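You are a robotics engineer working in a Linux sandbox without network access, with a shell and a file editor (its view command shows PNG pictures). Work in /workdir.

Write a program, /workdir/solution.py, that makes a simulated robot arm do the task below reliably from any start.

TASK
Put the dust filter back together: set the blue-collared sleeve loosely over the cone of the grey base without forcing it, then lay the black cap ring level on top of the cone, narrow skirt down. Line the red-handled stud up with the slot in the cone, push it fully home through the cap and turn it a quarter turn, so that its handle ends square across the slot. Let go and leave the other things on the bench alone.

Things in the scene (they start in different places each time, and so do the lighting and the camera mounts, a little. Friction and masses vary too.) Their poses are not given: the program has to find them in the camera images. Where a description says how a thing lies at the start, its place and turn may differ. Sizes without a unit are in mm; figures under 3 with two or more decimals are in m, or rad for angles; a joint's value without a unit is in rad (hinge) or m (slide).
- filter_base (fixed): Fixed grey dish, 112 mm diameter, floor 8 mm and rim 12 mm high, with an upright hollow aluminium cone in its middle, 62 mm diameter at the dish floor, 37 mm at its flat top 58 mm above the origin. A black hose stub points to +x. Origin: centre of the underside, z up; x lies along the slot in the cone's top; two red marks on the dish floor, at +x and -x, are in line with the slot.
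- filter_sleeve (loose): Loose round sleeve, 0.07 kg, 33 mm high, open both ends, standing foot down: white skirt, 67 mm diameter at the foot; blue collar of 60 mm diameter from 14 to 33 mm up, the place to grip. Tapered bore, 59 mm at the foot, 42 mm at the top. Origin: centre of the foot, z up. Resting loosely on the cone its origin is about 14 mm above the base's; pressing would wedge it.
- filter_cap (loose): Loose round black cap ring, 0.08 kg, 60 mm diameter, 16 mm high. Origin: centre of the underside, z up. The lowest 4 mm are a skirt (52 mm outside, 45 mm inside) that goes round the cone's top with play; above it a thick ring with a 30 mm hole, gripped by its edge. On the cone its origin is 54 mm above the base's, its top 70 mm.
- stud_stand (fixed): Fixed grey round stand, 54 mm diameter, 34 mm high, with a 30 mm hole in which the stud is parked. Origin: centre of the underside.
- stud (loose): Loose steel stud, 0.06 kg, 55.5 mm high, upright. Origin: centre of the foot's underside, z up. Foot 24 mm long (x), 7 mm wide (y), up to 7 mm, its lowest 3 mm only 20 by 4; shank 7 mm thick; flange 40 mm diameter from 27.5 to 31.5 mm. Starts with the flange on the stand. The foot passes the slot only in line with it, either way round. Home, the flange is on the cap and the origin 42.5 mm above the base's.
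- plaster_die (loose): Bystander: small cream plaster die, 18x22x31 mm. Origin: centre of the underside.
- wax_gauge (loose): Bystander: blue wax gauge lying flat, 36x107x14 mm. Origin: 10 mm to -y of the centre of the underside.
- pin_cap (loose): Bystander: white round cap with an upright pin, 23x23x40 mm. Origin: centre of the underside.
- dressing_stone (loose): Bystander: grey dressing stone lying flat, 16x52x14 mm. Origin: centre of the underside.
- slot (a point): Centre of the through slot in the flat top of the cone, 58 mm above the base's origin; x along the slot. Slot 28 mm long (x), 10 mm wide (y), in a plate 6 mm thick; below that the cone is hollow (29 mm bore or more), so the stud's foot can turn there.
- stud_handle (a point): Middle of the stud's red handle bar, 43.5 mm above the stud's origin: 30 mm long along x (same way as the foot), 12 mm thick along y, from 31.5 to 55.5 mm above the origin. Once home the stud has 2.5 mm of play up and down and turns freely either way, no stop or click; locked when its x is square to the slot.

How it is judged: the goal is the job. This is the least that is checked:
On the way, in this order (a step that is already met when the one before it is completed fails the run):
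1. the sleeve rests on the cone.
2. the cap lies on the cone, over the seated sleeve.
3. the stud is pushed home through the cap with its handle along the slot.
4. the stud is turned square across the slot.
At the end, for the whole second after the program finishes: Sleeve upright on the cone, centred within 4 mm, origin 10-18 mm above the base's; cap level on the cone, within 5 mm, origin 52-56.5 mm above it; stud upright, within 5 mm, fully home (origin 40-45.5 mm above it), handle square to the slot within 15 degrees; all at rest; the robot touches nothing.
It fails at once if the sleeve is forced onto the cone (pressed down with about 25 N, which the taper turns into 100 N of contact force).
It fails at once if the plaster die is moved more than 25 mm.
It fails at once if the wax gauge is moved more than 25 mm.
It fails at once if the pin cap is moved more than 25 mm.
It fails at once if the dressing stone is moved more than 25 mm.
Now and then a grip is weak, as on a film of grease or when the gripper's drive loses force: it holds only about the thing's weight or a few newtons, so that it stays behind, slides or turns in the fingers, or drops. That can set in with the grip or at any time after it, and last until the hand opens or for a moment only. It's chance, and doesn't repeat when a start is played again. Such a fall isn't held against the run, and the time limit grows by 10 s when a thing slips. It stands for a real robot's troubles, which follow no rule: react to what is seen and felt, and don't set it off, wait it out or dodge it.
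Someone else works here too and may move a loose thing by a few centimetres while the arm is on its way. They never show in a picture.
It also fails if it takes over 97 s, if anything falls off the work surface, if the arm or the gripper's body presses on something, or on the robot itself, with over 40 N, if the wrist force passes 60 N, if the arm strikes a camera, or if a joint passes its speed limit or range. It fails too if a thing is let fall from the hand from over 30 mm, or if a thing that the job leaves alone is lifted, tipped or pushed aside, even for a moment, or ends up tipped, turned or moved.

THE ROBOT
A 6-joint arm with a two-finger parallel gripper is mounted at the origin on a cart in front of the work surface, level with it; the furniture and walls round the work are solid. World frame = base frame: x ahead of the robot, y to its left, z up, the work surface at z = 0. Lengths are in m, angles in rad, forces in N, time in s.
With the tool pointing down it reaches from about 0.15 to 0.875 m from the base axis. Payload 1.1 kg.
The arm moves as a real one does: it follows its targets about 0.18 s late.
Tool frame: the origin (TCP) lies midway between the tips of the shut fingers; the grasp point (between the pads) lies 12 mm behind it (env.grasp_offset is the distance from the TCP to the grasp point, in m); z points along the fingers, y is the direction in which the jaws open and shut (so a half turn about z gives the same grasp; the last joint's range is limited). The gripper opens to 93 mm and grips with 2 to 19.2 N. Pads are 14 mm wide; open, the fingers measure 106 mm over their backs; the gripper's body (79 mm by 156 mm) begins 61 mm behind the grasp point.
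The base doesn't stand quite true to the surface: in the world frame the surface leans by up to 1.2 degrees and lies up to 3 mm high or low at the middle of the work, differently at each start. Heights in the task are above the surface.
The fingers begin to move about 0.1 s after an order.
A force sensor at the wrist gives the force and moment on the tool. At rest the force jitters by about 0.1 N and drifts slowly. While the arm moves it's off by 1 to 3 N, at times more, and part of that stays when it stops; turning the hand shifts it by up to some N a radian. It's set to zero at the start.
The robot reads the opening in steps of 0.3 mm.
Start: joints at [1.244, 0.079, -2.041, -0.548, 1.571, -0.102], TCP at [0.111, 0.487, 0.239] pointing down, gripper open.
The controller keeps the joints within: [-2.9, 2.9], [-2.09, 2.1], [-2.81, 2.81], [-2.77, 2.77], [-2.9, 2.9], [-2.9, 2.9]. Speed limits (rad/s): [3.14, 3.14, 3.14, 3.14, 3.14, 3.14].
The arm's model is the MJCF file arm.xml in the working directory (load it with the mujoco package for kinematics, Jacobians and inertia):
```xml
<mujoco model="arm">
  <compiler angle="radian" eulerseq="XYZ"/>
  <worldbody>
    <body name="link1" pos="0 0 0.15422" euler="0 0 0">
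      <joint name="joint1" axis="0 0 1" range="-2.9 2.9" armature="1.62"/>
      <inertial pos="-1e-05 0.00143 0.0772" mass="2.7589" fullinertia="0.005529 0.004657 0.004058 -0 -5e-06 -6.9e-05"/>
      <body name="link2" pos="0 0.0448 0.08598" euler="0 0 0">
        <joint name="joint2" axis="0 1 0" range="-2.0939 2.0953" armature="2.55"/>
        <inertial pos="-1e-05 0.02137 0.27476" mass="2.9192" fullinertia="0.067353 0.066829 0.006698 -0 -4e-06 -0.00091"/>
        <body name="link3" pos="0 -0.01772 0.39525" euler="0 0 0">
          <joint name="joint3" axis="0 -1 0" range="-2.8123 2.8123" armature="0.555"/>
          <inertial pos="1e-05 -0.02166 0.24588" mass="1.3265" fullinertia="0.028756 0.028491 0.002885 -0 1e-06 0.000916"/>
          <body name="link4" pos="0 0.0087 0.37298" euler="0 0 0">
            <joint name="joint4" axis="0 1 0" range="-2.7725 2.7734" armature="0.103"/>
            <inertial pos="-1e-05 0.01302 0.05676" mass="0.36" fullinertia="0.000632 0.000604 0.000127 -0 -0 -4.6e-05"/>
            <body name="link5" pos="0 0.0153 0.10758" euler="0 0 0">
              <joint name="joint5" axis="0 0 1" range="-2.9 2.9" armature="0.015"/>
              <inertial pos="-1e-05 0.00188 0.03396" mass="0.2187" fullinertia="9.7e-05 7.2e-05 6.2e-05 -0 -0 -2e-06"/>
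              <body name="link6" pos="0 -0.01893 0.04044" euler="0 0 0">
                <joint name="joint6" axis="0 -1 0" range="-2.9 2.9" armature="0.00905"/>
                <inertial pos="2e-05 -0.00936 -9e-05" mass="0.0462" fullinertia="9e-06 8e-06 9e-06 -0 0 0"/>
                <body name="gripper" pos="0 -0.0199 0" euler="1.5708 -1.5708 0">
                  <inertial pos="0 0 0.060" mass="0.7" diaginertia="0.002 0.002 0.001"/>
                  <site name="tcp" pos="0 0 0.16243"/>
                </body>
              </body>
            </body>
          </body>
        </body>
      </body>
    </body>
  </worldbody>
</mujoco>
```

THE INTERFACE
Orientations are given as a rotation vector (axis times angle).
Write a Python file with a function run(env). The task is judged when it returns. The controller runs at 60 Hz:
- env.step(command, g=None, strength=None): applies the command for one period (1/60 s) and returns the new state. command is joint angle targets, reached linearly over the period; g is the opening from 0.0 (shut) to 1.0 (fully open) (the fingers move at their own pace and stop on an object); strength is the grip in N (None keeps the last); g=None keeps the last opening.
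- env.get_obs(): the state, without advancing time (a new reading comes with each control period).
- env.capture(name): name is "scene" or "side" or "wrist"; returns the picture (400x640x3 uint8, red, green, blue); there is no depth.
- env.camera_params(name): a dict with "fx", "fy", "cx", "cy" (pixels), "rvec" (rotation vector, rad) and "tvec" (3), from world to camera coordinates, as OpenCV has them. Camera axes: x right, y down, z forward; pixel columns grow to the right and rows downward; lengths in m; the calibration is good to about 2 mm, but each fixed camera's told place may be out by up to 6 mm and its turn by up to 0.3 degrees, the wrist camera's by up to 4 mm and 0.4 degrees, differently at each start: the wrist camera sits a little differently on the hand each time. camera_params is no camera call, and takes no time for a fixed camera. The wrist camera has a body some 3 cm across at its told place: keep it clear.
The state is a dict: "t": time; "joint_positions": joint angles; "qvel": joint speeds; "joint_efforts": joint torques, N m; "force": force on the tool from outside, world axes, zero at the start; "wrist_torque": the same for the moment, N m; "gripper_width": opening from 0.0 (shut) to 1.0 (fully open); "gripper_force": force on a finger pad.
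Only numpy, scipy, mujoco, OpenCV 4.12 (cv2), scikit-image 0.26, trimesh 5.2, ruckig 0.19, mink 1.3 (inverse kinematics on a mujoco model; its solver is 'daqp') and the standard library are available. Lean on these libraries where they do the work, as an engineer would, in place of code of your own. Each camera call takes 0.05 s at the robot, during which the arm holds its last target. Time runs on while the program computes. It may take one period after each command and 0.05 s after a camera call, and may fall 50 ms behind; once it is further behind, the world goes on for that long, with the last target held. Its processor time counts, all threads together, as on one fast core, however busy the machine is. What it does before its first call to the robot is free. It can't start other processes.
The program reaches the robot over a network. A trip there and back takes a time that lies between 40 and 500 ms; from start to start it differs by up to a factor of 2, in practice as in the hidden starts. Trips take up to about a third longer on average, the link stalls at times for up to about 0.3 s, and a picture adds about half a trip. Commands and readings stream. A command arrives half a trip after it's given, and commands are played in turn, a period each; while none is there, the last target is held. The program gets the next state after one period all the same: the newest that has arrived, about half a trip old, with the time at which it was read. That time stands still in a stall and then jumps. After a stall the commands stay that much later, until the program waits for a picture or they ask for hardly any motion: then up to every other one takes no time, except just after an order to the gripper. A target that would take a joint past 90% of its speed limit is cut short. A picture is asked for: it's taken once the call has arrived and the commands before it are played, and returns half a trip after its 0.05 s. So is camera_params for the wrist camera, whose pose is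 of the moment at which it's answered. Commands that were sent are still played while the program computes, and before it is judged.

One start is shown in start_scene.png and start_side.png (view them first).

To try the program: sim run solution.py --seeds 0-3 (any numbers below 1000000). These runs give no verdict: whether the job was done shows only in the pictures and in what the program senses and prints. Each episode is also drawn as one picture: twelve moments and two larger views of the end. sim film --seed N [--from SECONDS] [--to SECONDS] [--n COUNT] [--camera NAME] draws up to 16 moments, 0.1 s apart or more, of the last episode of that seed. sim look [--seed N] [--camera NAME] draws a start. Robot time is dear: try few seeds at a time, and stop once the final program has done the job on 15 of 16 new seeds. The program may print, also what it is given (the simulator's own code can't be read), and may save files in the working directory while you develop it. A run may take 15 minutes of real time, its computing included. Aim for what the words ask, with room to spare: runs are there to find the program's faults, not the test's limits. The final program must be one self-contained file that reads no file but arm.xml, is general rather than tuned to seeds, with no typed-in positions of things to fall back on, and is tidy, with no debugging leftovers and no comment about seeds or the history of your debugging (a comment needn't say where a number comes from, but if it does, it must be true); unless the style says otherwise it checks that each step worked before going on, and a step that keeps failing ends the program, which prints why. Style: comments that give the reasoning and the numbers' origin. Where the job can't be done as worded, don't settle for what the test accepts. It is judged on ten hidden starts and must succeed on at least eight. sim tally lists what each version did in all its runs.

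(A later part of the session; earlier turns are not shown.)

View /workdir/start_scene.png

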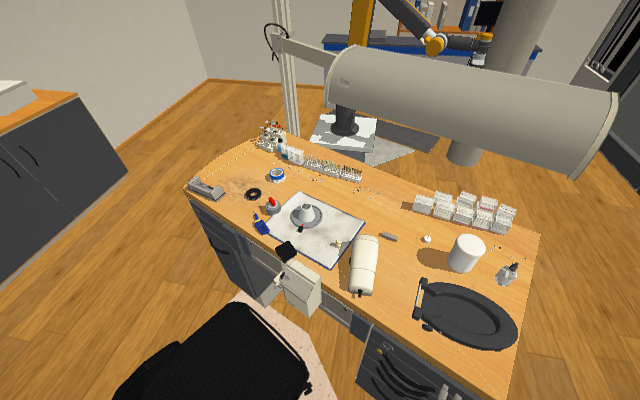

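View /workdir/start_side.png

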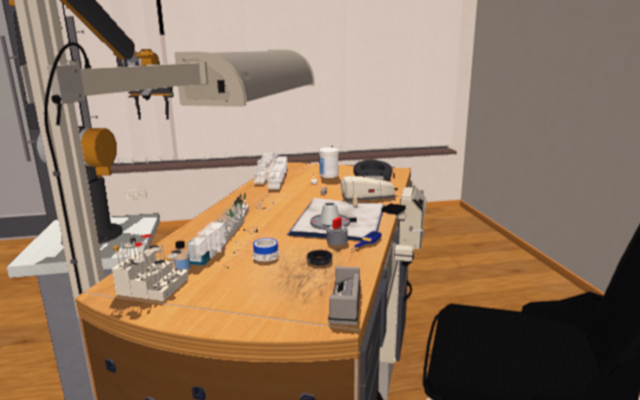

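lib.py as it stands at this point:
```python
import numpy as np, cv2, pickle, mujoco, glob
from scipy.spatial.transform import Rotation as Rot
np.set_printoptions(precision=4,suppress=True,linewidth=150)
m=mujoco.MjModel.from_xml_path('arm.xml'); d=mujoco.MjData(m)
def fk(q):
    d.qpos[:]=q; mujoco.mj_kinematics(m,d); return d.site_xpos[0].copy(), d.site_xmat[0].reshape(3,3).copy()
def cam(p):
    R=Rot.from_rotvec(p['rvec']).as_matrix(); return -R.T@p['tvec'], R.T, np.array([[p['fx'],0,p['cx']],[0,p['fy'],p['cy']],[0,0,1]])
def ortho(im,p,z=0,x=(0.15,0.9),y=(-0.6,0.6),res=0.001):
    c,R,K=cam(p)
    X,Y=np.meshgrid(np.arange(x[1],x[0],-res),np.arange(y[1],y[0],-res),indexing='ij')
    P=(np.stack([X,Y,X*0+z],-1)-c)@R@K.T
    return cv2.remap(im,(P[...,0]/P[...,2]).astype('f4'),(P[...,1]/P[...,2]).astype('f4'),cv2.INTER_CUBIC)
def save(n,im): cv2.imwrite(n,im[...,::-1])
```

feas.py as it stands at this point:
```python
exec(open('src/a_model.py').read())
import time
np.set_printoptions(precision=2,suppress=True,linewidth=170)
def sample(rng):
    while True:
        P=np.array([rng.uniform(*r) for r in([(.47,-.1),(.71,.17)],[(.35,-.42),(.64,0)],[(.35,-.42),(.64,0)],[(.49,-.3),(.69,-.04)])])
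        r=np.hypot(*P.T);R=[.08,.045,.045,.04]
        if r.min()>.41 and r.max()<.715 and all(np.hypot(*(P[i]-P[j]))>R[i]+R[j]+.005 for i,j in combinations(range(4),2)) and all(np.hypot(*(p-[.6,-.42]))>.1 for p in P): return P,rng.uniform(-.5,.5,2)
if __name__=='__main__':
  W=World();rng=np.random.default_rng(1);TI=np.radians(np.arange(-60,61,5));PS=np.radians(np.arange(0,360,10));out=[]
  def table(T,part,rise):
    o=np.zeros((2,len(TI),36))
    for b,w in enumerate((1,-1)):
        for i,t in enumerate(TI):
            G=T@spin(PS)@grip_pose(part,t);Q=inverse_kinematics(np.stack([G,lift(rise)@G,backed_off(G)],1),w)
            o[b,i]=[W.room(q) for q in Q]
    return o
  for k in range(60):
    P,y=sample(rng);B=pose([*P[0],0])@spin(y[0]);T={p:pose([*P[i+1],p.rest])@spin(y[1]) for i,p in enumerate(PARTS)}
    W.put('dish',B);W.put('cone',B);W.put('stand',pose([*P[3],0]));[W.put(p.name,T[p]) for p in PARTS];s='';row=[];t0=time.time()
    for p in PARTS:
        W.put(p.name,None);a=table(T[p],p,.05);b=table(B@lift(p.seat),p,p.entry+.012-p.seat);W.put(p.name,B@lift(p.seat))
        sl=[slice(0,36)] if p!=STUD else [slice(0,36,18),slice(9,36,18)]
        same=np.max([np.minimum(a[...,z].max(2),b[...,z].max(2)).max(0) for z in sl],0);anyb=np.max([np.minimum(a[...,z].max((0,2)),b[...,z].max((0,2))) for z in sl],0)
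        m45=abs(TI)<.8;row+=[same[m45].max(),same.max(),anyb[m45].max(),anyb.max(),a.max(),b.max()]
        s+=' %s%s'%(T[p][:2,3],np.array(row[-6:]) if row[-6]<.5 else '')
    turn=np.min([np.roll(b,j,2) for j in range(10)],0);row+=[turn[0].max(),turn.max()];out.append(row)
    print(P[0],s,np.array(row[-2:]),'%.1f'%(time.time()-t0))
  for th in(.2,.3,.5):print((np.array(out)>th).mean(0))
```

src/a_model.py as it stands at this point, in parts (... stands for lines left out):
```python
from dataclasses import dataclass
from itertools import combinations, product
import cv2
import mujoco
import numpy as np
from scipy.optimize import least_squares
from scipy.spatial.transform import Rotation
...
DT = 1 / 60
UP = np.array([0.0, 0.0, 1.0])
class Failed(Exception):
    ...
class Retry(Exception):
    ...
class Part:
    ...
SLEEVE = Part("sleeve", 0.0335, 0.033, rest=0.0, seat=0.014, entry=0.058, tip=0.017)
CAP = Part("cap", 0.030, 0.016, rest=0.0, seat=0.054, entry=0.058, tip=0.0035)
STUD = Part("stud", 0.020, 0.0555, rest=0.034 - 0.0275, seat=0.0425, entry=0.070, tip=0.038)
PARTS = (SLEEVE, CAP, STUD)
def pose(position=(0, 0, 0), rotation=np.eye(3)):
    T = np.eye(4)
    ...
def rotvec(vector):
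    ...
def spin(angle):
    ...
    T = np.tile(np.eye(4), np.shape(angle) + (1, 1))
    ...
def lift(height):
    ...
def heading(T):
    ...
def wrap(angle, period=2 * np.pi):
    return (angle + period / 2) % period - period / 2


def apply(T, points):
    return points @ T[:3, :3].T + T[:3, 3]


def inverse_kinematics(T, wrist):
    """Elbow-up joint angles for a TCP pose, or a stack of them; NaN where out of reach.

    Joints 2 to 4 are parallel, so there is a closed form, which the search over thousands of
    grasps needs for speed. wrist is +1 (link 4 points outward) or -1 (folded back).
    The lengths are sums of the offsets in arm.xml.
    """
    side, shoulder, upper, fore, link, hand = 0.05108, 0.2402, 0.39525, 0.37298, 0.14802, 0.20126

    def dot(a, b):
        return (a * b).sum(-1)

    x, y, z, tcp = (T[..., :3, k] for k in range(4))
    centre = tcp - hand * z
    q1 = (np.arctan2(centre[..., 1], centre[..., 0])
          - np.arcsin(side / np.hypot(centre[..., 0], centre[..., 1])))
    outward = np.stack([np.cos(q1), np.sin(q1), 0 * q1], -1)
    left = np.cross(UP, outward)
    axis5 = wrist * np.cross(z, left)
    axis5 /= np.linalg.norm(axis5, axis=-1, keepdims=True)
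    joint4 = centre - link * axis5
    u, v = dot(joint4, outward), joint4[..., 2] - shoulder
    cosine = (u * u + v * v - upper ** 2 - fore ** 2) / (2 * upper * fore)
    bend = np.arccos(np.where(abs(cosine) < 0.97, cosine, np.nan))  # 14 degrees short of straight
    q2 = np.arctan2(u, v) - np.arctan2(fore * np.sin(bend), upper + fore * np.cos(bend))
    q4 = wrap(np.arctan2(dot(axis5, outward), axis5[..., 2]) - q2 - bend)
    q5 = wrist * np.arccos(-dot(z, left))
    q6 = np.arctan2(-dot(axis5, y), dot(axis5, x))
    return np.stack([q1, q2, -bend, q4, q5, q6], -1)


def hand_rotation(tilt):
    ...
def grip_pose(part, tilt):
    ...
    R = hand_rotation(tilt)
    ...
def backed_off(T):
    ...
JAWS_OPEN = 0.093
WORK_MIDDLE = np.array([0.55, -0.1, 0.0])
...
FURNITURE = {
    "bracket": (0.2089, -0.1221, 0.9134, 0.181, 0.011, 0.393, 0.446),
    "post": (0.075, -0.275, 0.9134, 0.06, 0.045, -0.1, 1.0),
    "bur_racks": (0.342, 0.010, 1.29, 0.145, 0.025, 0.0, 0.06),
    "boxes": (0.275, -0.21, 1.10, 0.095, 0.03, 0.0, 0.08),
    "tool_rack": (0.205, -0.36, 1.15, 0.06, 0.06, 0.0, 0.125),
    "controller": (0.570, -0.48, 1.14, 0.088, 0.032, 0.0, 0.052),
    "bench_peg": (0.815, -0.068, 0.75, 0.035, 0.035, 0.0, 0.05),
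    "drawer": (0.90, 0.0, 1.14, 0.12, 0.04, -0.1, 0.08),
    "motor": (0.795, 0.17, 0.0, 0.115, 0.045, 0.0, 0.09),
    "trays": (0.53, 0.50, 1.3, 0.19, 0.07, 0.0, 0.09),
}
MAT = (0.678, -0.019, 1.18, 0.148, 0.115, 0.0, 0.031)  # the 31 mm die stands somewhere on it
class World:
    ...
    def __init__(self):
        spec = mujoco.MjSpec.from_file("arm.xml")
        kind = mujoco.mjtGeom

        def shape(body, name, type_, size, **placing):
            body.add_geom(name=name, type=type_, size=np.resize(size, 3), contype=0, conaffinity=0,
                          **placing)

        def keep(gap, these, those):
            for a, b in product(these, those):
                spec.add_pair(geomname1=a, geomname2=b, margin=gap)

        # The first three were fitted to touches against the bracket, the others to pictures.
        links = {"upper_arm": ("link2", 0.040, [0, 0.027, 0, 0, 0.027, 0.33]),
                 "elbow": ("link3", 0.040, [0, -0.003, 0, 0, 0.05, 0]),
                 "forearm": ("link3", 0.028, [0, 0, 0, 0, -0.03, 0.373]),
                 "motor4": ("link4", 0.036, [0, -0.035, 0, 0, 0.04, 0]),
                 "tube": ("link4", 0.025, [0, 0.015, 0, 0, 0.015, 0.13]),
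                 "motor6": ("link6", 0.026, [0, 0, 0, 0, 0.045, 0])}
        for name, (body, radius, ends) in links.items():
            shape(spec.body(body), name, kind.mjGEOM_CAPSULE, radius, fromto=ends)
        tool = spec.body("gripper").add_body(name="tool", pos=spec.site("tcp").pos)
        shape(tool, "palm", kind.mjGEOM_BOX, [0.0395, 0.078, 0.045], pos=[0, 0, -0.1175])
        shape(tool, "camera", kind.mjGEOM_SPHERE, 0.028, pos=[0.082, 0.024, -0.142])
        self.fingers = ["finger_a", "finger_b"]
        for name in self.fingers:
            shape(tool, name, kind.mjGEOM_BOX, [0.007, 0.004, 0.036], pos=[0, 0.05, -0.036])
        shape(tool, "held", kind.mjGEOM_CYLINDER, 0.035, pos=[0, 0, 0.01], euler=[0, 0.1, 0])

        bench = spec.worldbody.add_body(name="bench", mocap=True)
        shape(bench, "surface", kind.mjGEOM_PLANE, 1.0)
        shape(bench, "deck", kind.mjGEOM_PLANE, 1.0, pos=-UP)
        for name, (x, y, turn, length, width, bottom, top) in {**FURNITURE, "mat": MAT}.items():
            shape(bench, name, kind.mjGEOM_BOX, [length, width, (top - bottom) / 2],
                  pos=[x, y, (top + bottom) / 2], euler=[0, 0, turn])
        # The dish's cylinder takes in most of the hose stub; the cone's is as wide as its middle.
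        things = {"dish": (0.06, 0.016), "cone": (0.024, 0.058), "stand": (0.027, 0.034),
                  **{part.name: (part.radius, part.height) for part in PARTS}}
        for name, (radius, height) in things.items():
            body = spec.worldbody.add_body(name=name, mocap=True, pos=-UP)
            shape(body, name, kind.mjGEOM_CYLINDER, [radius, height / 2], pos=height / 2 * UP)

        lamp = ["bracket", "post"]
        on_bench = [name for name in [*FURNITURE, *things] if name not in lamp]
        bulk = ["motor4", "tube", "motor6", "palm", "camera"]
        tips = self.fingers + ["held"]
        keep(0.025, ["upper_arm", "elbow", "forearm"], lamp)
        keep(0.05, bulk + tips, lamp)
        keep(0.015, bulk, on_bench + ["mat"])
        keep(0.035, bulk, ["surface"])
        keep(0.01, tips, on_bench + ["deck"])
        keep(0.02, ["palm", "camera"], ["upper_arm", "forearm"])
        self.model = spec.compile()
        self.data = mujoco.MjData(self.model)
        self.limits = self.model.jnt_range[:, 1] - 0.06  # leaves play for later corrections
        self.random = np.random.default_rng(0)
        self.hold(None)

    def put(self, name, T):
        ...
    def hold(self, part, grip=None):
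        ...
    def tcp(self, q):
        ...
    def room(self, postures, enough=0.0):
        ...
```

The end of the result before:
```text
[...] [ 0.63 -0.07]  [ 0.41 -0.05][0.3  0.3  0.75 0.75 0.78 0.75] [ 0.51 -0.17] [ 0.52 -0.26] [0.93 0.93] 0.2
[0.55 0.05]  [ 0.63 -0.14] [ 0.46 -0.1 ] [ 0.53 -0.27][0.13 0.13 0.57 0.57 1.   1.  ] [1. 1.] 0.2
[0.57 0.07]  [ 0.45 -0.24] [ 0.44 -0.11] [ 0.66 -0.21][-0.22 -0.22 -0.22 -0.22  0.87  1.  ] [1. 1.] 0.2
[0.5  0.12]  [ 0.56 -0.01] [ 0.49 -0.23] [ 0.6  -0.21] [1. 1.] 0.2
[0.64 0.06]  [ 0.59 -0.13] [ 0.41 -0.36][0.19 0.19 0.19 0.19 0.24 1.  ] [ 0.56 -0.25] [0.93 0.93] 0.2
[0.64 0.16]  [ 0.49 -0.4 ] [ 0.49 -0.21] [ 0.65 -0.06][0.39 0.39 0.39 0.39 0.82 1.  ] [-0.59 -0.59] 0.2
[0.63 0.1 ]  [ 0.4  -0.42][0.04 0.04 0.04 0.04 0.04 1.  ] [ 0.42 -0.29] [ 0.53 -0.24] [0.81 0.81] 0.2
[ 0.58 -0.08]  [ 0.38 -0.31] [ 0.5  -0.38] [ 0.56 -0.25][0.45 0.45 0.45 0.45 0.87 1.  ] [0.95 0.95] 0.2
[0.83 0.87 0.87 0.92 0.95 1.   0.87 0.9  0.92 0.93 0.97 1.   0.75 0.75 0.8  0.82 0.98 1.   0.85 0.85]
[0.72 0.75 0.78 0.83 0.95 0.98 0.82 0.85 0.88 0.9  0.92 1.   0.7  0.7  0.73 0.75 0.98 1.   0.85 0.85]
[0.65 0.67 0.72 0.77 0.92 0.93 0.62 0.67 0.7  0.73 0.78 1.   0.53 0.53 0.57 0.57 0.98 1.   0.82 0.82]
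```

```bash
cd /workdir; cat > lay.py <<'E'
from lib import *
b="""87,48,101,33 378,70,383,50 618,110,622,90 885,66,895,50 1155,97,1149,78 1437,59,1430,41 127,247,137,229 405,226,418,208 589,260,599,241 865,277,872,258 1181,246,1173,229 1432,216,1429,198 112,415,116,397 369,397,373,378 626,423,637,406 896,460,908,441 1196,440,1199,420 1408,448,1420,430 126,583,122,565 345,611,356,594 605,637,605,618 944,606,948,587 1179,594,1175,575 1407,610,1418,593 59,812,72,795 378,831,386,812 594,818,592,798 910,757,912,738 1160,791,1166,772 1401,799,1412,780 96,982,93,962 367,945,356,927 659,995,662,975 906,1000,898,980 1170,983,1167,964 1421,985,1429,966 124,1175,136,1156 326,1149,319,1130 666,1135,661,1115 911,1135,903,1116 1156,1151,1146,1133 1452,1118,1445,1100 102,1295,101,1277 368,1343,380,1324 639,1371,635,1351 927,1337,919,1318 1120,1327,1110,1310 1443,1290,1449,1273"""
b=np.array([eval(x) for x in b.split()]);W=pickle.load(open('d/warped.pkl','rb'));out=[]
yy,xx=np.mgrid[-22:23,-22:23];rr=np.hypot(xx,yy)*2
def K(a,b,c): k=((rr>=a)&(rr<=b))*1.;n=((rr<a-4)|((rr>b+6)&(rr<c)))*1.;return k/k.sum()-n/n.sum()
for k in range(48):
    im,p=W[k+4];u=b[k]-np.tile([k%6*268,k//6*179],2);P=[[.8-u[1]*.0028+.008,.3-u[0]*.0028]];yaw=np.arctan2(u[0]-u[2],u[1]-u[3])
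    R,G,B=np.moveaxis(im.astype('f4')+10,2,0)
    for f,z,kk in((np.clip((B-R)/(B+R),0,.25),.028,K(20,31,44)),(-np.log(R),.012,K(15,30,44)),(np.clip((R-G)/(R+G),.2,.5),.052,K(0,12,30))):
        s=cv2.filter2D(ortho(f,p,z,x=(.33,.72 if z>.05 else .66),y=(-.46,.05),res=.002),-1,kk);i,j=np.unravel_index(s.argmax(),s.shape);P.append([(.72 if z>.05 else .66)-i*.002,.05-j*.002])
    out.append((np.array(P),yaw));print(k+4,np.array(P).round(2).ravel(),round(yaw,2),np.hypot(*np.array(P).T).round(2))
pickle.dump(out,open('d/lay.pkl','wb'))
E
python lay.py; sed -i 's/for k in range(60):/import pickle;LAY=pickle.load(open("d\/lay.pkl","rb"))\n  for k in range(48):/; s/P,y=sample(rng)/P=LAY[k][0];y=[LAY[k][1],rng.uniform(-.45,.45)]/; s/print(P\[0\],s/print(k+4,P[0],s/' feas.py; python feas.py
```

```text
4 [ 0.67  0.06  0.5  -0.36  0.51 -0.23  0.63 -0.06] -0.75 [0.68 0.61 0.56 0.64]
5 [ 0.61 -0.01  0.44 -0.18  0.59 -0.23  0.69 -0.1 ] -0.24 [0.61 0.47 0.64 0.7 ]
6 [ 0.5   0.07  0.55 -0.2   0.51 -0.32  0.64 -0.06] -0.2 [0.5  0.59 0.6  0.64]
7 [ 0.62  0.07  0.56 -0.22  0.42 -0.12  0.63 -0.14] -0.56 [0.63 0.6  0.43 0.65]
8 [ 0.54  0.07  0.43 -0.12  0.48 -0.28  0.55 -0.05] 0.31 [0.54 0.45 0.55 0.55]
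9 [ 0.64  0.03  0.5  -0.    0.51 -0.28  0.66 -0.11] 0.37 [0.64 0.5  0.59 0.67]
10 [ 0.62 -0.06  0.5  -0.27  0.42 -0.11  0.69 -0.16] -0.51 [0.62 0.57 0.43 0.7 ]
11 [ 0.68 -0.08  0.43 -0.16  0.45 -0.37  0.57 -0.12] -0.63 [0.68 0.46 0.58 0.58]
12 [ 0.58  0.15  0.56 -0.2   0.55 -0.21  0.53 -0.06] -0.48 [0.6  0.59 0.58 0.54]
13 [ 0.53  0.13  0.52 -0.19  0.41 -0.16  0.66 -0.07] -0.35 [0.55 0.55 0.44 0.67]
14 [ 0.62 -0.01  0.49 -0.16  0.59 -0.29  0.61 -0.15] 0.44 [0.62 0.52 0.66 0.63]
15 [ 0.7   0.04  0.42 -0.25  0.61 -0.28  0.62 -0.07] 0.17 [0.71 0.49 0.67 0.62]
16 [ 0.65 -0.01  0.49 -0.2   0.37 -0.26  0.57 -0.1 ] -0.22 [0.65 0.53 0.46 0.58]
17 [ 0.7   0.02  0.39 -0.23  0.49 -0.27  0.62 -0.11] -0.21 [0.7  0.45 0.56 0.63]
18 [ 0.63  0.05  0.44 -0.05  0.44 -0.37  0.63 -0.07] -0.57 [0.63 0.45 0.57 0.64]
19 [ 0.52  0.04  0.45 -0.17  0.61 -0.23  0.62 -0.1 ] -0.56 [0.52 0.48 0.65 0.63]
20 [ 0.58 -0.05  0.5  -0.24  0.54 -0.34  0.61 -0.3 ] -0.15 [0.58 0.55 0.64 0.68]
21 [ 0.56  0.11  0.51 -0.17  0.41 -0.36  0.57 -0.04] -0.59 [0.57 0.53 0.55 0.57]
22 [ 0.68 -0.05  0.47 -0.05  0.45 -0.23  0.6  -0.26] 0.22 [0.68 0.47 0.5  0.65]
23 [ 0.6   0.08  0.52 -0.2   0.44 -0.03  0.61 -0.21] -0.57 [0.61 0.55 0.44 0.64]
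24 [ 0.53  0.11  0.59 -0.26  0.41 -0.2   0.54 -0.1 ] 0.0 [0.54 0.65 0.46 0.55]
25 [ 0.61 -0.09  0.51 -0.38  0.48 -0.04  0.53 -0.19] -0.21 [0.62 0.64 0.48 0.56]
26 [ 0.65  0.    0.42 -0.16  0.54 -0.3   0.67 -0.24] 0.21 [0.65 0.45 0.62 0.71]
27 [ 0.6   0.11  0.42 -0.34  0.44 -0.04  0.66 -0.08] -0.57 [0.61 0.54 0.44 0.67]
28 [ 0.54  0.13  0.53 -0.33  0.48 -0.01  0.69 -0.06] -0.65 [0.56 0.62 0.48 0.69]
29 [ 0.49 -0.01  0.46 -0.32  0.44 -0.18  0.66 -0.14] -0.4 [0.49 0.57 0.48 0.67]
30 [ 0.52  0.14  0.41 -0.15  0.6  -0.3   0.53 -0.12] 0.1 [0.54 0.44 0.67 0.54]
31 [ 0.69  0.    0.52 -0.22  0.41 -0.16  0.63 -0.28] -0.1 [0.69 0.57 0.44 0.69]
32 [ 0.6   0.05  0.46 -0.04  0.52 -0.33  0.62 -0.13] -0.31 [0.6  0.47 0.61 0.64]
33 [ 0.58  0.13  0.61 -0.27  0.43 -0.19  0.51 -0.24] -0.52 [0.59 0.67 0.47 0.56]
34 [ 0.56  0.03  0.46 -0.05  0.49 -0.3   0.7  -0.05] 0.15 [0.57 0.46 0.58 0.7 ]
35 [ 0.67  0.02  0.45 -0.24  0.44 -0.15  0.58 -0.27] 0.55 [0.67 0.51 0.47 0.64]
36 [ 0.53 -0.04  0.6  -0.29  0.43 -0.11  0.62 -0.12] -0.15 [0.53 0.67 0.44 0.63]
37 [ 0.51  0.01  0.51 -0.33  0.48 -0.14  0.57 -0.1 ] 0.38 [0.51 0.61 0.5  0.58]
38 [ 0.56  0.03  0.52 -0.25  0.45 -0.38  0.55 -0.1 ] 0.16 [0.56 0.58 0.59 0.56]
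39 [ 0.56  0.07  0.56 -0.18  0.64 -0.29  0.68 -0.12] -0.4 [0.56 0.59 0.7  0.69]
40 [ 0.53 -0.05  0.42 -0.12  0.59 -0.24  0.49 -0.19] -0.56 [0.53 0.43 0.63 0.53]
41 [ 0.6   0.14  0.44 -0.04  0.4  -0.22  0.5  -0.22] 0.35 [0.61 0.44 0.46 0.54]
42 [ 0.64 -0.06  0.57 -0.31  0.42 -0.14  0.5  -0.1 ] 0.24 [0.64 0.65 0.44 0.51]
43 [ 0.64  0.    0.46 -0.3   0.38 -0.25  0.59 -0.15] 0.4 [0.64 0.55 0.45 0.61]
44 [ 0.59  0.06  0.45 -0.15  0.48  0.02  0.58 -0.12] 0.51 [0.6  0.47 0.48 0.6 ]
45 [ 0.68 -0.01  0.5  -0.16  0.51 -0.35  0.57 -0.07] 0.37 [0.68 0.52 0.62 0.58]
46 [ 0.69  0.01  0.49 -0.16  0.42 -0.22  0.57 -0.04] 0.06 [0.69 0.52 0.48 0.57]
47 [ 0.56  0.02  0.45 -0.41  0.45 -0.23  0.64 -0.14] -0.56 [0.56 0.61 0.5  0.66]
48 [ 0.48  0.01  0.41 -0.19  0.45 -0.33  0.63 -0.07] 0.2 [0.48 0.46 0.56 0.63]
49 [ 0.57 -0.04  0.52 -0.3   0.41 -0.26  0.67 -0.1 ] 0.4 [0.57 0.6  0.49 0.68]
50 [ 0.6   0.17  0.51 -0.19  0.43 -0.13  0.6  -0.25] 0.53 [0.62 0.54 0.45 0.65]
51 [ 0.7   0.01  0.55 -0.23  0.46 -0.19  0.51 -0.09] -0.34 [0.7  0.6  0.5  0.52]
4 [0.67 0.06]  [ 0.5  -0.36][0.03 0.26 0.24 0.26 0.92 0.4 ] [ 0.51 -0.23] [ 0.63 -0.06] [0.5 0.5] 0.2
5 [ 0.61 -0.01]  [ 0.44 -0.18] [ 0.59 -0.23] [ 0.69 -0.1 ][0.08 0.08 0.08 0.08 0.97 1.  ] [0.59 0.59] 0.2
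6 [0.5  0.07]  [ 0.55 -0.2 ] [ 0.51 -0.32][0.23 0.53 0.23 0.53 0.53 1.  ] [ 0.64 -0.06] [1. 1.] 0.2
7 [0.62 0.07]  [ 0.56 -0.22] [ 0.42 -0.12] [ 0.63 -0.14][0.32 0.32 0.32 0.32 0.86 1.  ] [1. 1.] 0.3
8 [0.54 0.07]  [ 0.43 -0.12] [ 0.48 -0.28][0.48 0.48 0.54 0.54 0.6  1.  ] [ 0.55 -0.05] [1. 1.] 0.2
9 [0.64 0.03]  [ 0.5 -0. ] [ 0.51 -0.28][0.26 0.4  0.26 0.4  0.4  1.  ] [ 0.66 -0.11][0.23 0.23 0.23 0.23 0.76 1.  ] [0.43 0.43] 0.2
10 [ 0.62 -0.06]  [ 0.5  -0.27] [ 0.42 -0.11] [ 0.69 -0.16][-0.05 -0.05 -0.05 -0.05  1.    1.  ] [0.87 0.87] 0.2
11 [ 0.68 -0.08]  [ 0.43 -0.16][0.03 0.03 1.   1.   1.   1.  ] [ 0.45 -0.37][0.29 0.29 0.29 0.29 0.34 0.92] [ 0.57 -0.12] [0.89 0.89] 0.2
12 [0.58 0.15]  [ 0.56 -0.2 ] [ 0.55 -0.21] [ 0.53 -0.06] [1. 1.] 0.2
13 [0.53 0.13]  [ 0.52 -0.19] [ 0.41 -0.16] [ 0.66 -0.07] [1. 1.] 0.2
14 [ 0.62 -0.01]  [ 0.49 -0.16] [ 0.59 -0.29] [ 0.61 -0.15][0.48 0.48 0.48 0.48 0.99 1.  ] [0.57 0.57] 0.2
15 [0.7  0.04]  [ 0.42 -0.25][0.47 0.47 0.47 0.47 1.   0.47] [ 0.61 -0.28][0.38 0.38 0.72 0.72 0.97 1.  ] [ 0.62 -0.07] [0.36 0.36] 0.2
16 [ 0.65 -0.01]  [ 0.49 -0.2 ] [ 0.37 -0.26] [ 0.57 -0.1 ] [0.61 0.61] 0.2
17 [0.7  0.02]  [ 0.39 -0.23][0.42 0.42 0.42 0.84 1.   1.  ] [ 0.49 -0.27][0.46 0.46 0.46 0.46 0.52 1.  ] [ 0.62 -0.11][0.47 0.47 0.47 0.47 0.98 1.  ] [0.32 0.32] 0.2
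18 [0.63 0.05]  [ 0.44 -0.05] [ 0.44 -0.37][0.19 0.19 0.19 0.19 0.19 1.  ] [ 0.63 -0.07] [0.73 0.73] 0.2
19 [0.52 0.04]  [ 0.45 -0.17] [ 0.61 -0.23] [ 0.62 -0.1 ][0.37 0.55 0.68 0.68 0.97 1.  ] [0.96 0.96] 0.2
20 [ 0.58 -0.05]  [ 0.5  -0.24] [ 0.54 -0.34] [ 0.61 -0.3 ][-0.46 -0.46 -0.46 -0.46  0.95  1.  ] [0.8 0.8] 0.2
21 [0.56 0.11]  [ 0.51 -0.17] [ 0.41 -0.36][0.24 0.24 0.24 0.24 0.24 1.  ] [ 0.57 -0.04] [1. 1.] 0.2
22 [ 0.68 -0.05]  [ 0.47 -0.05] [ 0.45 -0.23] [ 0.6  -0.26][0.2  0.2  0.2  0.2  0.59 1.  ] [0.78 0.78] 0.2
23 [0.6  0.08]  [ 0.52 -0.2 ] [ 0.44 -0.03][0.2  0.2  0.2  0.2  0.34 1.  ] [ 0.61 -0.21] [1. 1.] 0.2
24 [0.53 0.11]  [ 0.59 -0.26] [ 0.41 -0.2 ] [ 0.54 -0.1 ] [1. 1.] 0.2
25 [ 0.61 -0.09]  [ 0.51 -0.38][0.23 0.25 0.36 0.36 0.72 0.83] [ 0.48 -0.04][0.29 0.29 0.69 0.69 0.69 1.  ] [ 0.53 -0.19] [1. 1.] 0.2
26 [0.65 0.  ]  [ 0.42 -0.16] [ 0.54 -0.3 ] [ 0.67 -0.24][-0.41 -0.41 -0.16 -0.16  1.    1.  ] [0.51 0.51] 0.2
27 [0.6  0.11]  [ 0.42 -0.34] [ 0.44 -0.04][0.44 0.44 0.44 0.44 0.44 1.  ] [ 0.66 -0.08] [1. 1.] 0.2
28 [0.54 0.13]  [ 0.53 -0.33][0.05 1.   0.05 1.   1.   1.  ] [ 0.48 -0.01][0.47 0.47 0.47 0.47 0.47 1.  ] [ 0.69 -0.06][0.45 0.45 0.45 0.66 1.   1.  ] [1. 1.] 0.2
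29 [ 0.49 -0.01]  [ 0.46 -0.32][0.24 0.24 0.47 0.47 0.51 0.84] [ 0.44 -0.18] [ 0.66 -0.14][0.01 0.01 0.36 0.36 0.64 1.  ] [0.4 0.4] 0.2
30 [0.52 0.14]  [ 0.41 -0.15] [ 0.6 -0.3] [ 0.53 -0.12] [1. 1.] 0.2
31 [0.69 0.  ]  [ 0.52 -0.22][0.36 0.45 0.48 0.48 0.9  1.  ] [ 0.41 -0.16] [ 0.63 -0.28][-0.44 -0.44 -0.35 -0.35  0.77  1.  ] [0.42 0.42] 0.2
32 [0.6  0.05]  [ 0.46 -0.04] [ 0.52 -0.33] [ 0.62 -0.13][0.29 0.64 0.29 0.64 1.   1.  ] [0.98 0.98] 0.2
33 [0.58 0.13]  [ 0.61 -0.27] [ 0.43 -0.19][0.25 0.25 0.25 0.25 0.25 1.  ] [ 0.51 -0.24] [1. 1.] 0.2
34 [0.56 0.03]  [ 0.46 -0.05] [ 0.49 -0.3 ] [ 0.7  -0.05][-0.1 -0.1 -0.1 -0.1  1.   1. ] [0.86 0.86] 0.2
35 [0.67 0.02]  [ 0.45 -0.24] [ 0.44 -0.15] [ 0.58 -0.27][0.36 0.36 0.36 0.36 0.36 1.  ] [0.37 0.37] 0.2
36 [ 0.53 -0.04]  [ 0.6  -0.29] [ 0.43 -0.11][0.5 0.5 0.5 0.5 0.5 1. ] [ 0.62 -0.12][0.33 0.33 0.72 0.72 0.93 1.  ] [0.72 0.72] 0.2
37 [0.51 0.01]  [ 0.51 -0.33] [ 0.48 -0.14] [ 0.57 -0.1 ] [0.77 0.77] 0.2
38 [0.56 0.03]  [ 0.52 -0.25][0.42 0.42 0.51 0.51 0.73 1.  ] [ 0.45 -0.38] [ 0.55 -0.1 ] [0.86 0.86] 0.2
39 [0.56 0.07]  [ 0.56 -0.18] [ 0.64 -0.29] [ 0.68 -0.12][0.01 0.01 0.01 1.   1.   1.  ] [1. 1.] 0.2
40 [ 0.53 -0.05]  [ 0.42 -0.12][0.47 0.47 0.47 0.47 0.47 1.  ] [ 0.59 -0.24][-0.03 -0.03 -0.03 -0.03  0.01  1.  ] [ 0.49 -0.19] [0.65 0.65] 0.2
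41 [0.6  0.14]  [ 0.44 -0.04] [ 0.4  -0.22][0.46 0.46 0.46 0.46 0.46 1.  ] [ 0.5  -0.22] [1. 1.] 0.2
42 [ 0.64 -0.06]  [ 0.57 -0.31][0.14 0.31 0.35 0.35 0.71 0.71] [ 0.42 -0.14][0.34 0.34 0.34 0.34 0.43 0.99] [ 0.5 -0.1] [0.96 0.96] 0.2
43 [0.64 0.  ]  [ 0.46 -0.3 ] [ 0.38 -0.25] [ 0.59 -0.15] [0.52 0.52] 0.2
44 [0.59 0.06]  [ 0.45 -0.15] [0.48 0.02][0.38 0.38 0.38 0.38 0.38 1.  ] [ 0.58 -0.12] [1. 1.] 0.2
45 [ 0.68 -0.01]  [ 0.5  -0.16] [ 0.51 -0.35] [ 0.57 -0.07] [0.55 0.55] 0.2
46 [0.69 0.01]  [ 0.49 -0.16] [ 0.42 -0.22] [ 0.57 -0.04] [0.37 0.37] 0.2
47 [0.56 0.02]  [ 0.45 -0.41][0.45 0.62 0.45 0.62 0.62 1.  ] [ 0.45 -0.23] [ 0.64 -0.14][-0.07  0.11 -0.05  0.11  1.    1.  ] [0.86 0.86] 0.2
48 [0.48 0.01]  [ 0.41 -0.19] [ 0.45 -0.33][0.29 0.29 0.29 0.29 0.29 1.  ] [ 0.63 -0.07] [0.66 0.66] 0.2
49 [ 0.57 -0.04]  [ 0.52 -0.3 ][0.12 0.12 0.12 0.12 0.16 0.9 ] [ 0.41 -0.26] [ 0.67 -0.1 ][0.08 0.08 0.08 0.08 1.   1.  ] [0.77 0.77] 0.2
50 [0.6  0.17]  [ 0.51 -0.19] [ 0.43 -0.13] [ 0.6  -0.25][0.26 0.26 0.26 0.67 1.   1.  ] [1. 1.] 0.2
51 [0.7  0.01]  [ 0.55 -0.23][0.27 0.28 0.27 0.28 0.72 0.68] [ 0.46 -0.19] [ 0.51 -0.09] [0.33 0.33] 0.2
[0.9  0.96 0.96 0.98 0.98 1.   0.94 0.94 0.96 0.96 0.96 1.   0.77 0.77 0.79 0.81 1.   1.   1.   1.  ]
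[0.83 0.88 0.92 0.94 0.98 1.   0.79 0.83 0.81 0.85 0.9  1.   0.71 0.73 0.73 0.79 1.   1.   1.   1.  ]
[0.71 0.75 0.75 0.81 0.96 0.96 0.6  0.62 0.67 0.69 0.71 1.   0.56 0.6  0.6  0.69 0.98 1.   0.81 0.81]
```

```bash
cd /workdir; cat src/a_model.py > probe8.py; cat >> probe8.py <<'E'
U=np.array([.611,.7916,0]);N=np.array([U[1],-U[0],0])
def P(side,z,t=1.05):
    T=spin(.9134+(side<0)*np.pi)@pose(rotation=hand_rotation(side*t)); T[:3,3]=U*.165+N*.24+z*UP+T[:3,2]*.0725; return T
def run(env):
    import pickle
    W=World();S={'q':env.get_obs()['joint_positions']};L=[]
    def go(q,T,g=None):
        q0=S['q'];n=int(T*60)
        for i in range(1,n+1):
            s=i/n;S['q']=q0+(np.array(q)-q0)*s*s*(3-2*s);o=env.step(S['q'],g)
        return o
    go([1.2,-.1,-1.3,.37,1.57,0],1.3)
    for side in(1,-1):
        go(inverse_kinematics(P(side,.58),1),2.5);go(inverse_kinematics(P(side,.505),1),1);f0=go(S['q'],.5)['force']
        for z in np.arange(.505,.455,-.008/60):
            S['q']=inverse_kinematics(P(side,z),1);o=env.step(S['q'])
            if np.linalg.norm(o['force']-f0)>3: break
        print(side,((W.tcp(o['joint_positions'])@lift(-.0725))[2,3]-.446)/np.sin(1.05),o['force']-f0,o['wrist_torque'])
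        go(inverse_kinematics(P(side,.5),1),.2);go(inverse_kinematics(P(side,.58),1),.7)
    for g in(0,1):
        print([round(env.step(S['q'],g,19.)['gripper_width'],2) for i in range(70)][::5])
if __name__=='__main__':
    W=World()
    for s in(1,-1):
        for z in(.58,.505,.455):q=inverse_kinematics(P(s,z),1);print(q,W.room(q),[(W.model.geom(c.geom1).name,W.model.geom(c.geom2).name,round(c.dist,3)) for c in W.data.contact])
E
python probe8.py && sim run probe8.py --seeds 1
```

```text
[ 0.05902286 -0.21559538 -1.43252843  1.20667772  0.85770147 -0.51914462] 1.0 []
[ 0.05902286 -0.26365913 -1.67626799  1.0110019   0.85770147 -0.51914462] 0.49473535254934103 [('palm', 'bracket', 0.025), ('palm', 'bracket', 0.025), ('palm', 'bracket', 0.04), ('palm', 'bracket', 0.04), ('camera', 'bracket', 0.032), ('finger_b', 'bracket', 0.046)]
[ 0.05902286 -0.27553054 -1.81949992  0.87964138  0.85770147 -0.51914462] -0.5052646474497342 [('palm', 'bracket', -0.025), ('palm', 'bracket', -0.025), ('palm', 'bracket', -0.01), ('palm', 'bracket', -0.01), ('camera', 'bracket', 0.028), ('finger_a', 'bracket', 0.036), ('finger_a', 'bracket', 0.036), ('finger_a', 'bracket', 0.036), ('finger_a', 'bracket', 0.036), ('finger_b', 'bracket', 0.035), ('finger_b', 'bracket', 0.035), ('finger_b', 'bracket', 0.035), ('held', 'bracket', 0.03), ('held', 'bracket', 0.03)]
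[ 0.05902286 -0.21559538 -1.43252843  1.20667772  0.85770147  2.62244803] 0.7999897495716785 [('camera', 'forearm', 0.016)]
[ 0.05902286 -0.26365913 -1.67626799  1.0110019   0.85770147  2.62244803] 0.49473454742221823 [('camera', 'forearm', 0.016), ('palm', 'bracket', 0.025), ('palm', 'bracket', 0.025), ('palm', 'bracket', 0.04), ('palm', 'bracket', 0.04), ('finger_a', 'bracket', 0.035), ('finger_b', 'bracket', 0.039)]
[ 0.05902286 -0.27553054 -1.81949992  0.87964138  0.85770147  2.62244803] -0.5052654525652072 [('camera', 'forearm', 0.016), ('palm', 'bracket', -0.025), ('palm', 'bracket', -0.025), ('palm', 'bracket', -0.01), ('palm', 'bracket', -0.01), ('finger_a', 'bracket', 0.035), ('finger_a', 'bracket', 0.035), ('finger_a', 'bracket', 0.035), ('finger_a', 'bracket', 0.035), ('finger_b', 'bracket', 0.036), ('finger_b', 'bracket', 0.036), ('finger_b', 'bracket', 0.036), ('held', 'bracket', 0.03)]
seed 1: ran (23.95 s)
  peaks (forces smoothed over 0.04 s; joint_speed as a share of its limit): {'wrist_N': 7.95, 'joint_speed': 0.6}
  printed:
    1 0.012915927831822367 [ 0.33569995 -0.63396105 -0.35296115] [ 0.33660036 -0.27203327  0.00243847]
    -1 0.04428064332679426 [-0.68825556 -0.08786925  3.54867036] [ 0.13486076  0.00302889 -0.06200304]
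    [1.0, 1.0, 1.0, 0.87, 0.63, 0.37, 0.11, 0.02, 0.01, 0.01, 0.01, 0.01, 0.01, 0.01]
    [0.01, 0.01, 0.01, 0.13, 0.37, 0.64, 0.9, 0.98, 1.0, 1.0, 1.0, 1.0, 1.0, 1.0]
seed 1 drawn, picture: /workdir/pics/film_11_1.png
1 run
```

```bash
cd /workdir; python - <<'E'
s=open('src/a_model.py').read()
s=s.replace('''        shape(tool, "palm", kind.mjGEOM_BOX, [0.0395, 0.078, 0.045], pos=[0, 0, -0.1175])
        shape(tool, "camera", kind.mjGEOM_SPHERE, 0.028,''','''        # The body's stated 79 mm are, by touch and in pictures, a slim palm and a lug on one side.
        shape(tool, "palm", kind.mjGEOM_BOX, [0.022, 0.078, 0.042], pos=[0, 0, -0.121])
        shape(tool, "lug", kind.mjGEOM_BOX, [0.018, 0.025, 0.02], pos=[-0.039, 0, -0.104])
        shape(tool, "camera", kind.mjGEOM_SPHERE, 0.024,''').replace('"palm", "camera"','"palm", "lug", "camera"')
s=s.replace('def inverse_kinematics(T, wrist):','def inverse_kinematics(T, branch):').replace('    def dot(a, b):','    wrist, elbow = branch\n\n    def dot(a, b):').replace('bend = np.arccos(np.where(abs(cosine) < 0.97, cosine, np.nan))  # 14 degrees short of straight','bend = elbow * np.arccos(np.where(abs(cosine) < 0.99, cosine, np.nan))  # never quite straight')
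open('src/a_model.py','w').write(s)
E
cat > feas.py <<'E'
exec(open('src/a_model.py').read())
import time,pickle
np.set_printoptions(precision=2,suppress=True,linewidth=170)
W=World();rng=np.random.default_rng(1);TI=np.radians(np.arange(-62.5,63,2.5));PS=np.radians(np.arange(0,360,10));out=[];BR=[(1,1),(1,-1),(-1,1),(-1,-1)]
def table(T,part,rise):
    o=np.zeros((4,len(TI),36))
    for b,w in enumerate(BR):
        for i,t in enumerate(TI):
            G=T@spin(PS)@grip_pose(part,t);Q=inverse_kinematics(np.stack([G,lift(rise)@G],1),w)
            o[b,i]=[W.room(q) for q in Q]
    return o
LAY=pickle.load(open("d/lay.pkl","rb"))
for k in range(48):
    P=LAY[k][0];y=[LAY[k][1],rng.uniform(-.45,.45)];B=pose([*P[0],0])@spin(y[0]);T={p:pose([*P[i+1],p.rest])@spin(y[1]) for i,p in enumerate(PARTS)}
    W.put('dish',B);W.put('cone',B);W.put('stand',pose([*P[3],0]));[W.put(p.name,T[p]) for p in PARTS];s='';row=[];t0=time.time()
    for p in PARTS:
        W.put(p.name,None);a=table(T[p],p,.033);b=table(B@lift(p.seat),p,max(.025,p.entry+.008-p.seat));W.put(p.name,B@lift(p.seat))
        sl=[slice(0,36)] if p!=STUD else [slice(0,36,18),slice(9,36,18)]
        f=lambda br:np.max([np.minimum(a[br][...,z].max((0,2)),b[br][...,z].max((0,2))) for z in sl],0)
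        r=[f([0]),f([0,1]),np.maximum(f([0]),f([2])),f([0,2]),f([0,1,2,3])];row+=[x.max() for x in r]+[np.minimum(a.max((0,2)),b[...,::9].max((0,2))).max()]
        s+=' %s%s'%(T[p][:2,3],(np.array(row[-6:]),round(np.degrees(TI[r[-1].argmax()]))) if row[-6]<.4 else '')
    turn=np.min([np.roll(b,j,2) for j in range(10)],0);row+=[turn[0].max(),turn.max()];out.append(row)
    print(k+4,P[0],s.replace('array',''),np.array(row[-2:]),'%.1f'%(time.time()-t0))
out=np.array(out)
for th in(.15,.25,.4):print((out>th).mean(0),(out[:,:18].reshape(-1,3,6).min(1)>th).mean(0))
E
python feas.py
```

```text
4 [0.67 0.06]  [ 0.5  -0.36](([-0.3 , -0.3 ,  0.98,  0.98,  1.  ,  1.  ]), -48) [ 0.51 -0.23] [ 0.63 -0.06] [0.5 1. ] 0.6
5 [ 0.61 -0.01]  [ 0.44 -0.18] [ 0.59 -0.23](([-0.12,  0.58,  0.96,  0.98,  0.98,  0.77]), -40) [ 0.69 -0.1 ](([0.15, 0.89, 0.35, 0.86, 0.89, 1.  ]), -58) [0.59 0.82] 0.6
6 [0.5  0.07]  [ 0.55 -0.2 ] [ 0.51 -0.32](([-0.34, -0.34,  1.  ,  1.  ,  1.  ,  1.  ]), -40) [ 0.64 -0.06] [1. 1.] 0.6
7 [0.62 0.07]  [ 0.56 -0.22] [ 0.42 -0.12] [ 0.63 -0.14] [1. 1.] 0.6
8 [0.54 0.07]  [ 0.43 -0.12] [ 0.48 -0.28] [ 0.55 -0.05] [1. 1.] 0.6
9 [0.64 0.03]  [ 0.5 -0. ] [ 0.51 -0.28](([0.09, 0.09, 1.  , 1.  , 1.  , 1.  ]), -40) [ 0.66 -0.11](([0.23, 1.  , 0.23, 0.42, 1.  , 1.  ]), 32) [0.44 0.75] 0.6
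10 [ 0.62 -0.06]  [ 0.5  -0.27] [ 0.42 -0.11] [ 0.69 -0.16](([-0.05,  1.  ,  0.18,  1.  ,  1.  ,  1.  ]), 30) [0.87 1.  ] 0.6
11 [ 0.68 -0.08]  [ 0.43 -0.16](([0.37, 1.  , 0.89, 1.  , 1.  , 1.  ]), 42) [ 0.45 -0.37](([-0.29, -0.29,  1.  ,  1.  ,  1.  ,  1.  ]), -40) [ 0.57 -0.12] [0.93 1.  ] 0.5
12 [0.58 0.15]  [ 0.56 -0.2 ] [ 0.55 -0.21] [ 0.53 -0.06] [1. 1.] 0.6
13 [0.53 0.13]  [ 0.52 -0.19] [ 0.41 -0.16] [ 0.66 -0.07] [1. 1.] 0.6
14 [ 0.62 -0.01]  [ 0.49 -0.16] [ 0.59 -0.29](([-0.01,  0.96,  0.64,  0.9 ,  0.96,  0.85]), 42) [ 0.61 -0.15] [0.57 0.85] 0.6
15 [0.7  0.04]  [ 0.42 -0.25] [ 0.61 -0.28](([0.18, 1.  , 1.  , 1.  , 1.  , 1.  ]), -38) [ 0.62 -0.07] [0.24 1.  ] 0.6
16 [ 0.65 -0.01]  [ 0.49 -0.2 ] [ 0.37 -0.26] [ 0.57 -0.1 ] [0.61 1.  ] 0.6
17 [0.7  0.02]  [ 0.39 -0.23](([0.28, 1.  , 0.29, 1.  , 1.  , 0.48]), 40) [ 0.49 -0.27] [ 0.62 -0.11] [0.32 1.  ] 0.6
18 [0.63 0.05]  [ 0.44 -0.05] [ 0.44 -0.37](([-0.16, -0.16,  0.98,  0.98,  0.98,  0.76]), -40) [ 0.63 -0.07] [0.75 0.75] 0.5
19 [0.52 0.04]  [ 0.45 -0.17] [ 0.61 -0.23](([-0.01,  0.77,  1.  ,  1.  ,  1.  ,  0.96]), -40) [ 0.62 -0.1 ] [1. 1.] 0.5
20 [ 0.58 -0.05]  [ 0.5  -0.24] [ 0.54 -0.34](([-0.57, -0.57,  0.63,  0.63,  0.63,  0.63]), 22) [ 0.61 -0.3 ](([0.01, 1.  , 0.13, 0.73, 1.  , 1.  ]), 30) [0.82 0.82] 0.6
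21 [0.56 0.11]  [ 0.51 -0.17] [ 0.41 -0.36](([0.24, 0.24, 0.73, 0.73, 0.73, 0.73]), 42) [ 0.57 -0.04] [1. 1.] 0.6
22 [ 0.68 -0.05]  [ 0.47 -0.05](([0.17, 0.77, 0.89, 0.89, 0.89, 0.42]), 30) [ 0.45 -0.23] [ 0.6  -0.26](([0.2 , 1.  , 0.2 , 0.24, 1.  , 1.  ]), 38) [0.8 1. ] 0.6
23 [0.6  0.08]  [ 0.52 -0.2 ] [ 0.44 -0.03](([0.33, 0.33, 0.64, 0.64, 0.64, 0.64]), 22) [ 0.61 -0.21] [1. 1.] 0.6
24 [0.53 0.11]  [ 0.59 -0.26](([0.17, 1.  , 1.  , 1.  , 1.  , 1.  ]), -48) [ 0.41 -0.2 ] [ 0.54 -0.1 ] [1. 1.] 0.7
25 [ 0.61 -0.09]  [ 0.51 -0.38](([-0.31,  0.28,  0.93,  0.93,  0.96,  0.96]), 48) [ 0.48 -0.04] [ 0.53 -0.19] [1. 1.] 0.6
26 [0.65 0.  ]  [ 0.42 -0.16] [ 0.54 -0.3 ](([-0.44, -0.32,  0.88,  0.88,  1.  ,  1.  ]), -40) [ 0.67 -0.24](([-0.5,  1. , -0.1,  0.9,  1. ,  1. ]), -63) [0.53 1.  ] 0.6
27 [0.6  0.11]  [ 0.42 -0.34] [ 0.44 -0.04](([0.32, 0.32, 0.64, 0.64, 0.64, 0.64]), 22) [ 0.66 -0.08] [1. 1.] 0.6
28 [0.54 0.13]  [ 0.53 -0.33](([-0.31,  0.29,  1.  ,  1.  ,  1.  ,  1.  ]), -48) [ 0.48 -0.01] [ 0.69 -0.06] [1. 1.] 0.7
29 [ 0.49 -0.01]  [ 0.46 -0.32](([0.27, 0.27, 0.77, 0.77, 0.77, 0.45]), -42) [ 0.44 -0.18] [ 0.66 -0.14](([0.06, 0.77, 0.37, 0.53, 0.77, 1.  ]), 45) [0.53 0.53] 0.7
30 [0.52 0.14]  [ 0.41 -0.15] [ 0.6 -0.3](([0.18, 1.  , 1.  , 1.  , 1.  , 1.  ]), -40) [ 0.53 -0.12] [1. 1.] 0.6
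31 [0.69 0.  ]  [ 0.52 -0.22](([0.34, 0.77, 0.77, 0.87, 0.87, 0.87]), 22) [ 0.41 -0.16] [ 0.63 -0.28](([0.23, 1.  , 0.23, 0.36, 1.  , 1.  ]), 22) [0.44 1.  ] 0.6
32 [0.6  0.05]  [ 0.46 -0.04] [ 0.52 -0.33](([-0.38, -0.38,  1.  ,  1.  ,  1.  ,  1.  ]), -40) [ 0.62 -0.13](([0.38, 1.  , 0.68, 0.68, 1.  , 1.  ]), 45) [1. 1.] 0.6
33 [0.58 0.13]  [ 0.61 -0.27](([0.37, 1.  , 1.  , 1.  , 1.  , 1.  ]), -48) [ 0.43 -0.19] [ 0.51 -0.24] [1. 1.] 0.7
34 [0.56 0.03]  [ 0.46 -0.05] [ 0.49 -0.3 ](([-0.05, -0.05,  0.96,  0.96,  0.96,  0.79]), 42) [ 0.7  -0.05](([-0.1 ,  0.43,  0.46,  0.46,  0.7 ,  1.  ]), 35) [0.98 0.98] 0.6
35 [0.67 0.02]  [ 0.45 -0.24] [ 0.44 -0.15] [ 0.58 -0.27] [0.37 1.  ] 0.6
36 [ 0.53 -0.04]  [ 0.6  -0.29](([0.37, 0.96, 0.98, 0.98, 0.98, 0.71]), 40) [ 0.43 -0.11](([0.38, 0.38, 0.78, 0.78, 0.78, 0.78]), 25) [ 0.62 -0.12](([0.33, 1.  , 0.33, 0.72, 1.  , 1.  ]), 42) [0.72 0.72] 0.7
37 [0.51 0.01]  [ 0.51 -0.33](([-0.21, -0.21,  1.  ,  1.  ,  1.  ,  1.  ]), -48) [ 0.48 -0.14] [ 0.57 -0.1 ] [0.84 0.84] 0.6
38 [0.56 0.03]  [ 0.52 -0.25] [ 0.45 -0.38](([-0.55, -0.55,  0.96,  0.96,  0.96,  0.78]), 42) [ 0.55 -0.1 ] [0.94 0.94] 0.5
39 [0.56 0.07]  [ 0.56 -0.18] [ 0.64 -0.29] [ 0.68 -0.12](([0.01, 1.  , 0.99, 1.  , 1.  , 1.  ]), -58) [1. 1.] 0.6
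40 [ 0.53 -0.05]  [ 0.42 -0.12] [ 0.59 -0.24](([-0.21,  0.38,  0.58,  0.58,  0.58,  0.54]), 22) [ 0.49 -0.19] [0.77 0.77] 0.6
41 [0.6  0.14]  [ 0.44 -0.04] [ 0.4  -0.22] [ 0.5  -0.22] [1. 1.] 0.6
42 [ 0.64 -0.06]  [ 0.57 -0.31](([-0.03,  0.96,  0.91,  0.91,  1.  ,  0.91]), 42) [ 0.42 -0.14](([0.34, 0.43, 0.34, 0.62, 0.62, 0.62]), 25) [ 0.5 -0.1] [0.96 1.  ] 0.6
43 [0.64 0.  ]  [ 0.46 -0.3 ] [ 0.38 -0.25] [ 0.59 -0.15] [0.52 1.  ] 0.6
44 [0.59 0.06]  [ 0.45 -0.15] [0.48 0.02] [ 0.58 -0.12] [1. 1.] 0.6
45 [ 0.68 -0.01]  [ 0.5  -0.16](([0.36, 0.95, 0.86, 1.  , 1.  , 0.95]), -32) [ 0.51 -0.35](([-0.28, -0.28,  1.  ,  1.  ,  1.  ,  1.  ]), -40) [ 0.57 -0.07] [0.56 1.  ] 0.6
46 [0.69 0.01]  [ 0.49 -0.16](([0.36, 1.  , 0.81, 1.  , 1.  , 0.98]), -32) [ 0.42 -0.22] [ 0.57 -0.04] [0.37 1.  ] 0.7
47 [0.56 0.02]  [ 0.45 -0.41](([-0.32, -0.32,  1.  ,  1.  ,  1.  ,  0.77]), -48) [ 0.45 -0.23] [ 0.64 -0.14](([0.25, 0.98, 0.25, 0.7 , 0.98, 1.  ]), 48) [0.87 0.87] 0.7
48 [0.48 0.01]  [ 0.41 -0.19] [ 0.45 -0.33](([0.25, 0.25, 0.75, 0.75, 0.75, 0.75]), 38) [ 0.63 -0.07] [0.75 0.75] 0.6
49 [ 0.57 -0.04]  [ 0.52 -0.3 ](([0.14, 0.14, 0.87, 0.94, 0.94, 0.93]), 38) [ 0.41 -0.26] [ 0.67 -0.1 ](([0.15, 0.57, 0.15, 0.15, 0.57, 1.  ]), 38) [0.77 0.77] 0.6
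50 [0.6  0.17]  [ 0.51 -0.19] [ 0.43 -0.13] [ 0.6  -0.25](([0.26, 1.  , 0.56, 1.  , 1.  , 1.  ]), -55) [1. 1.] 0.6
51 [0.7  0.01]  [ 0.55 -0.23](([0.28, 0.47, 0.81, 0.81, 0.81, 0.47]), -50) [ 0.46 -0.19] [ 0.51 -0.09] [0.34 1.  ] 0.6
[0.85 0.92 1.   1.   1.   1.   0.71 0.79 1.   1.   1.   1.   0.85 1.   0.96 1.   1.   1.   1.   1.  ] [0.5  0.71 0.96 1.   1.   1.  ]
[0.81 0.92 1.   1.   1.   1.   0.65 0.77 1.   1.   1.   1.   0.77 1.   0.85 0.96 1.   1.   0.98 1.  ] [0.38 0.69 0.85 0.96 1.   1.  ]
[0.62 0.85 0.98 1.   1.   0.98 0.54 0.67 0.98 1.   1.   1.   0.69 1.   0.77 0.94 1.   1.   0.9  1.  ] [0.19 0.52 0.73 0.94 1.   0.98]
```

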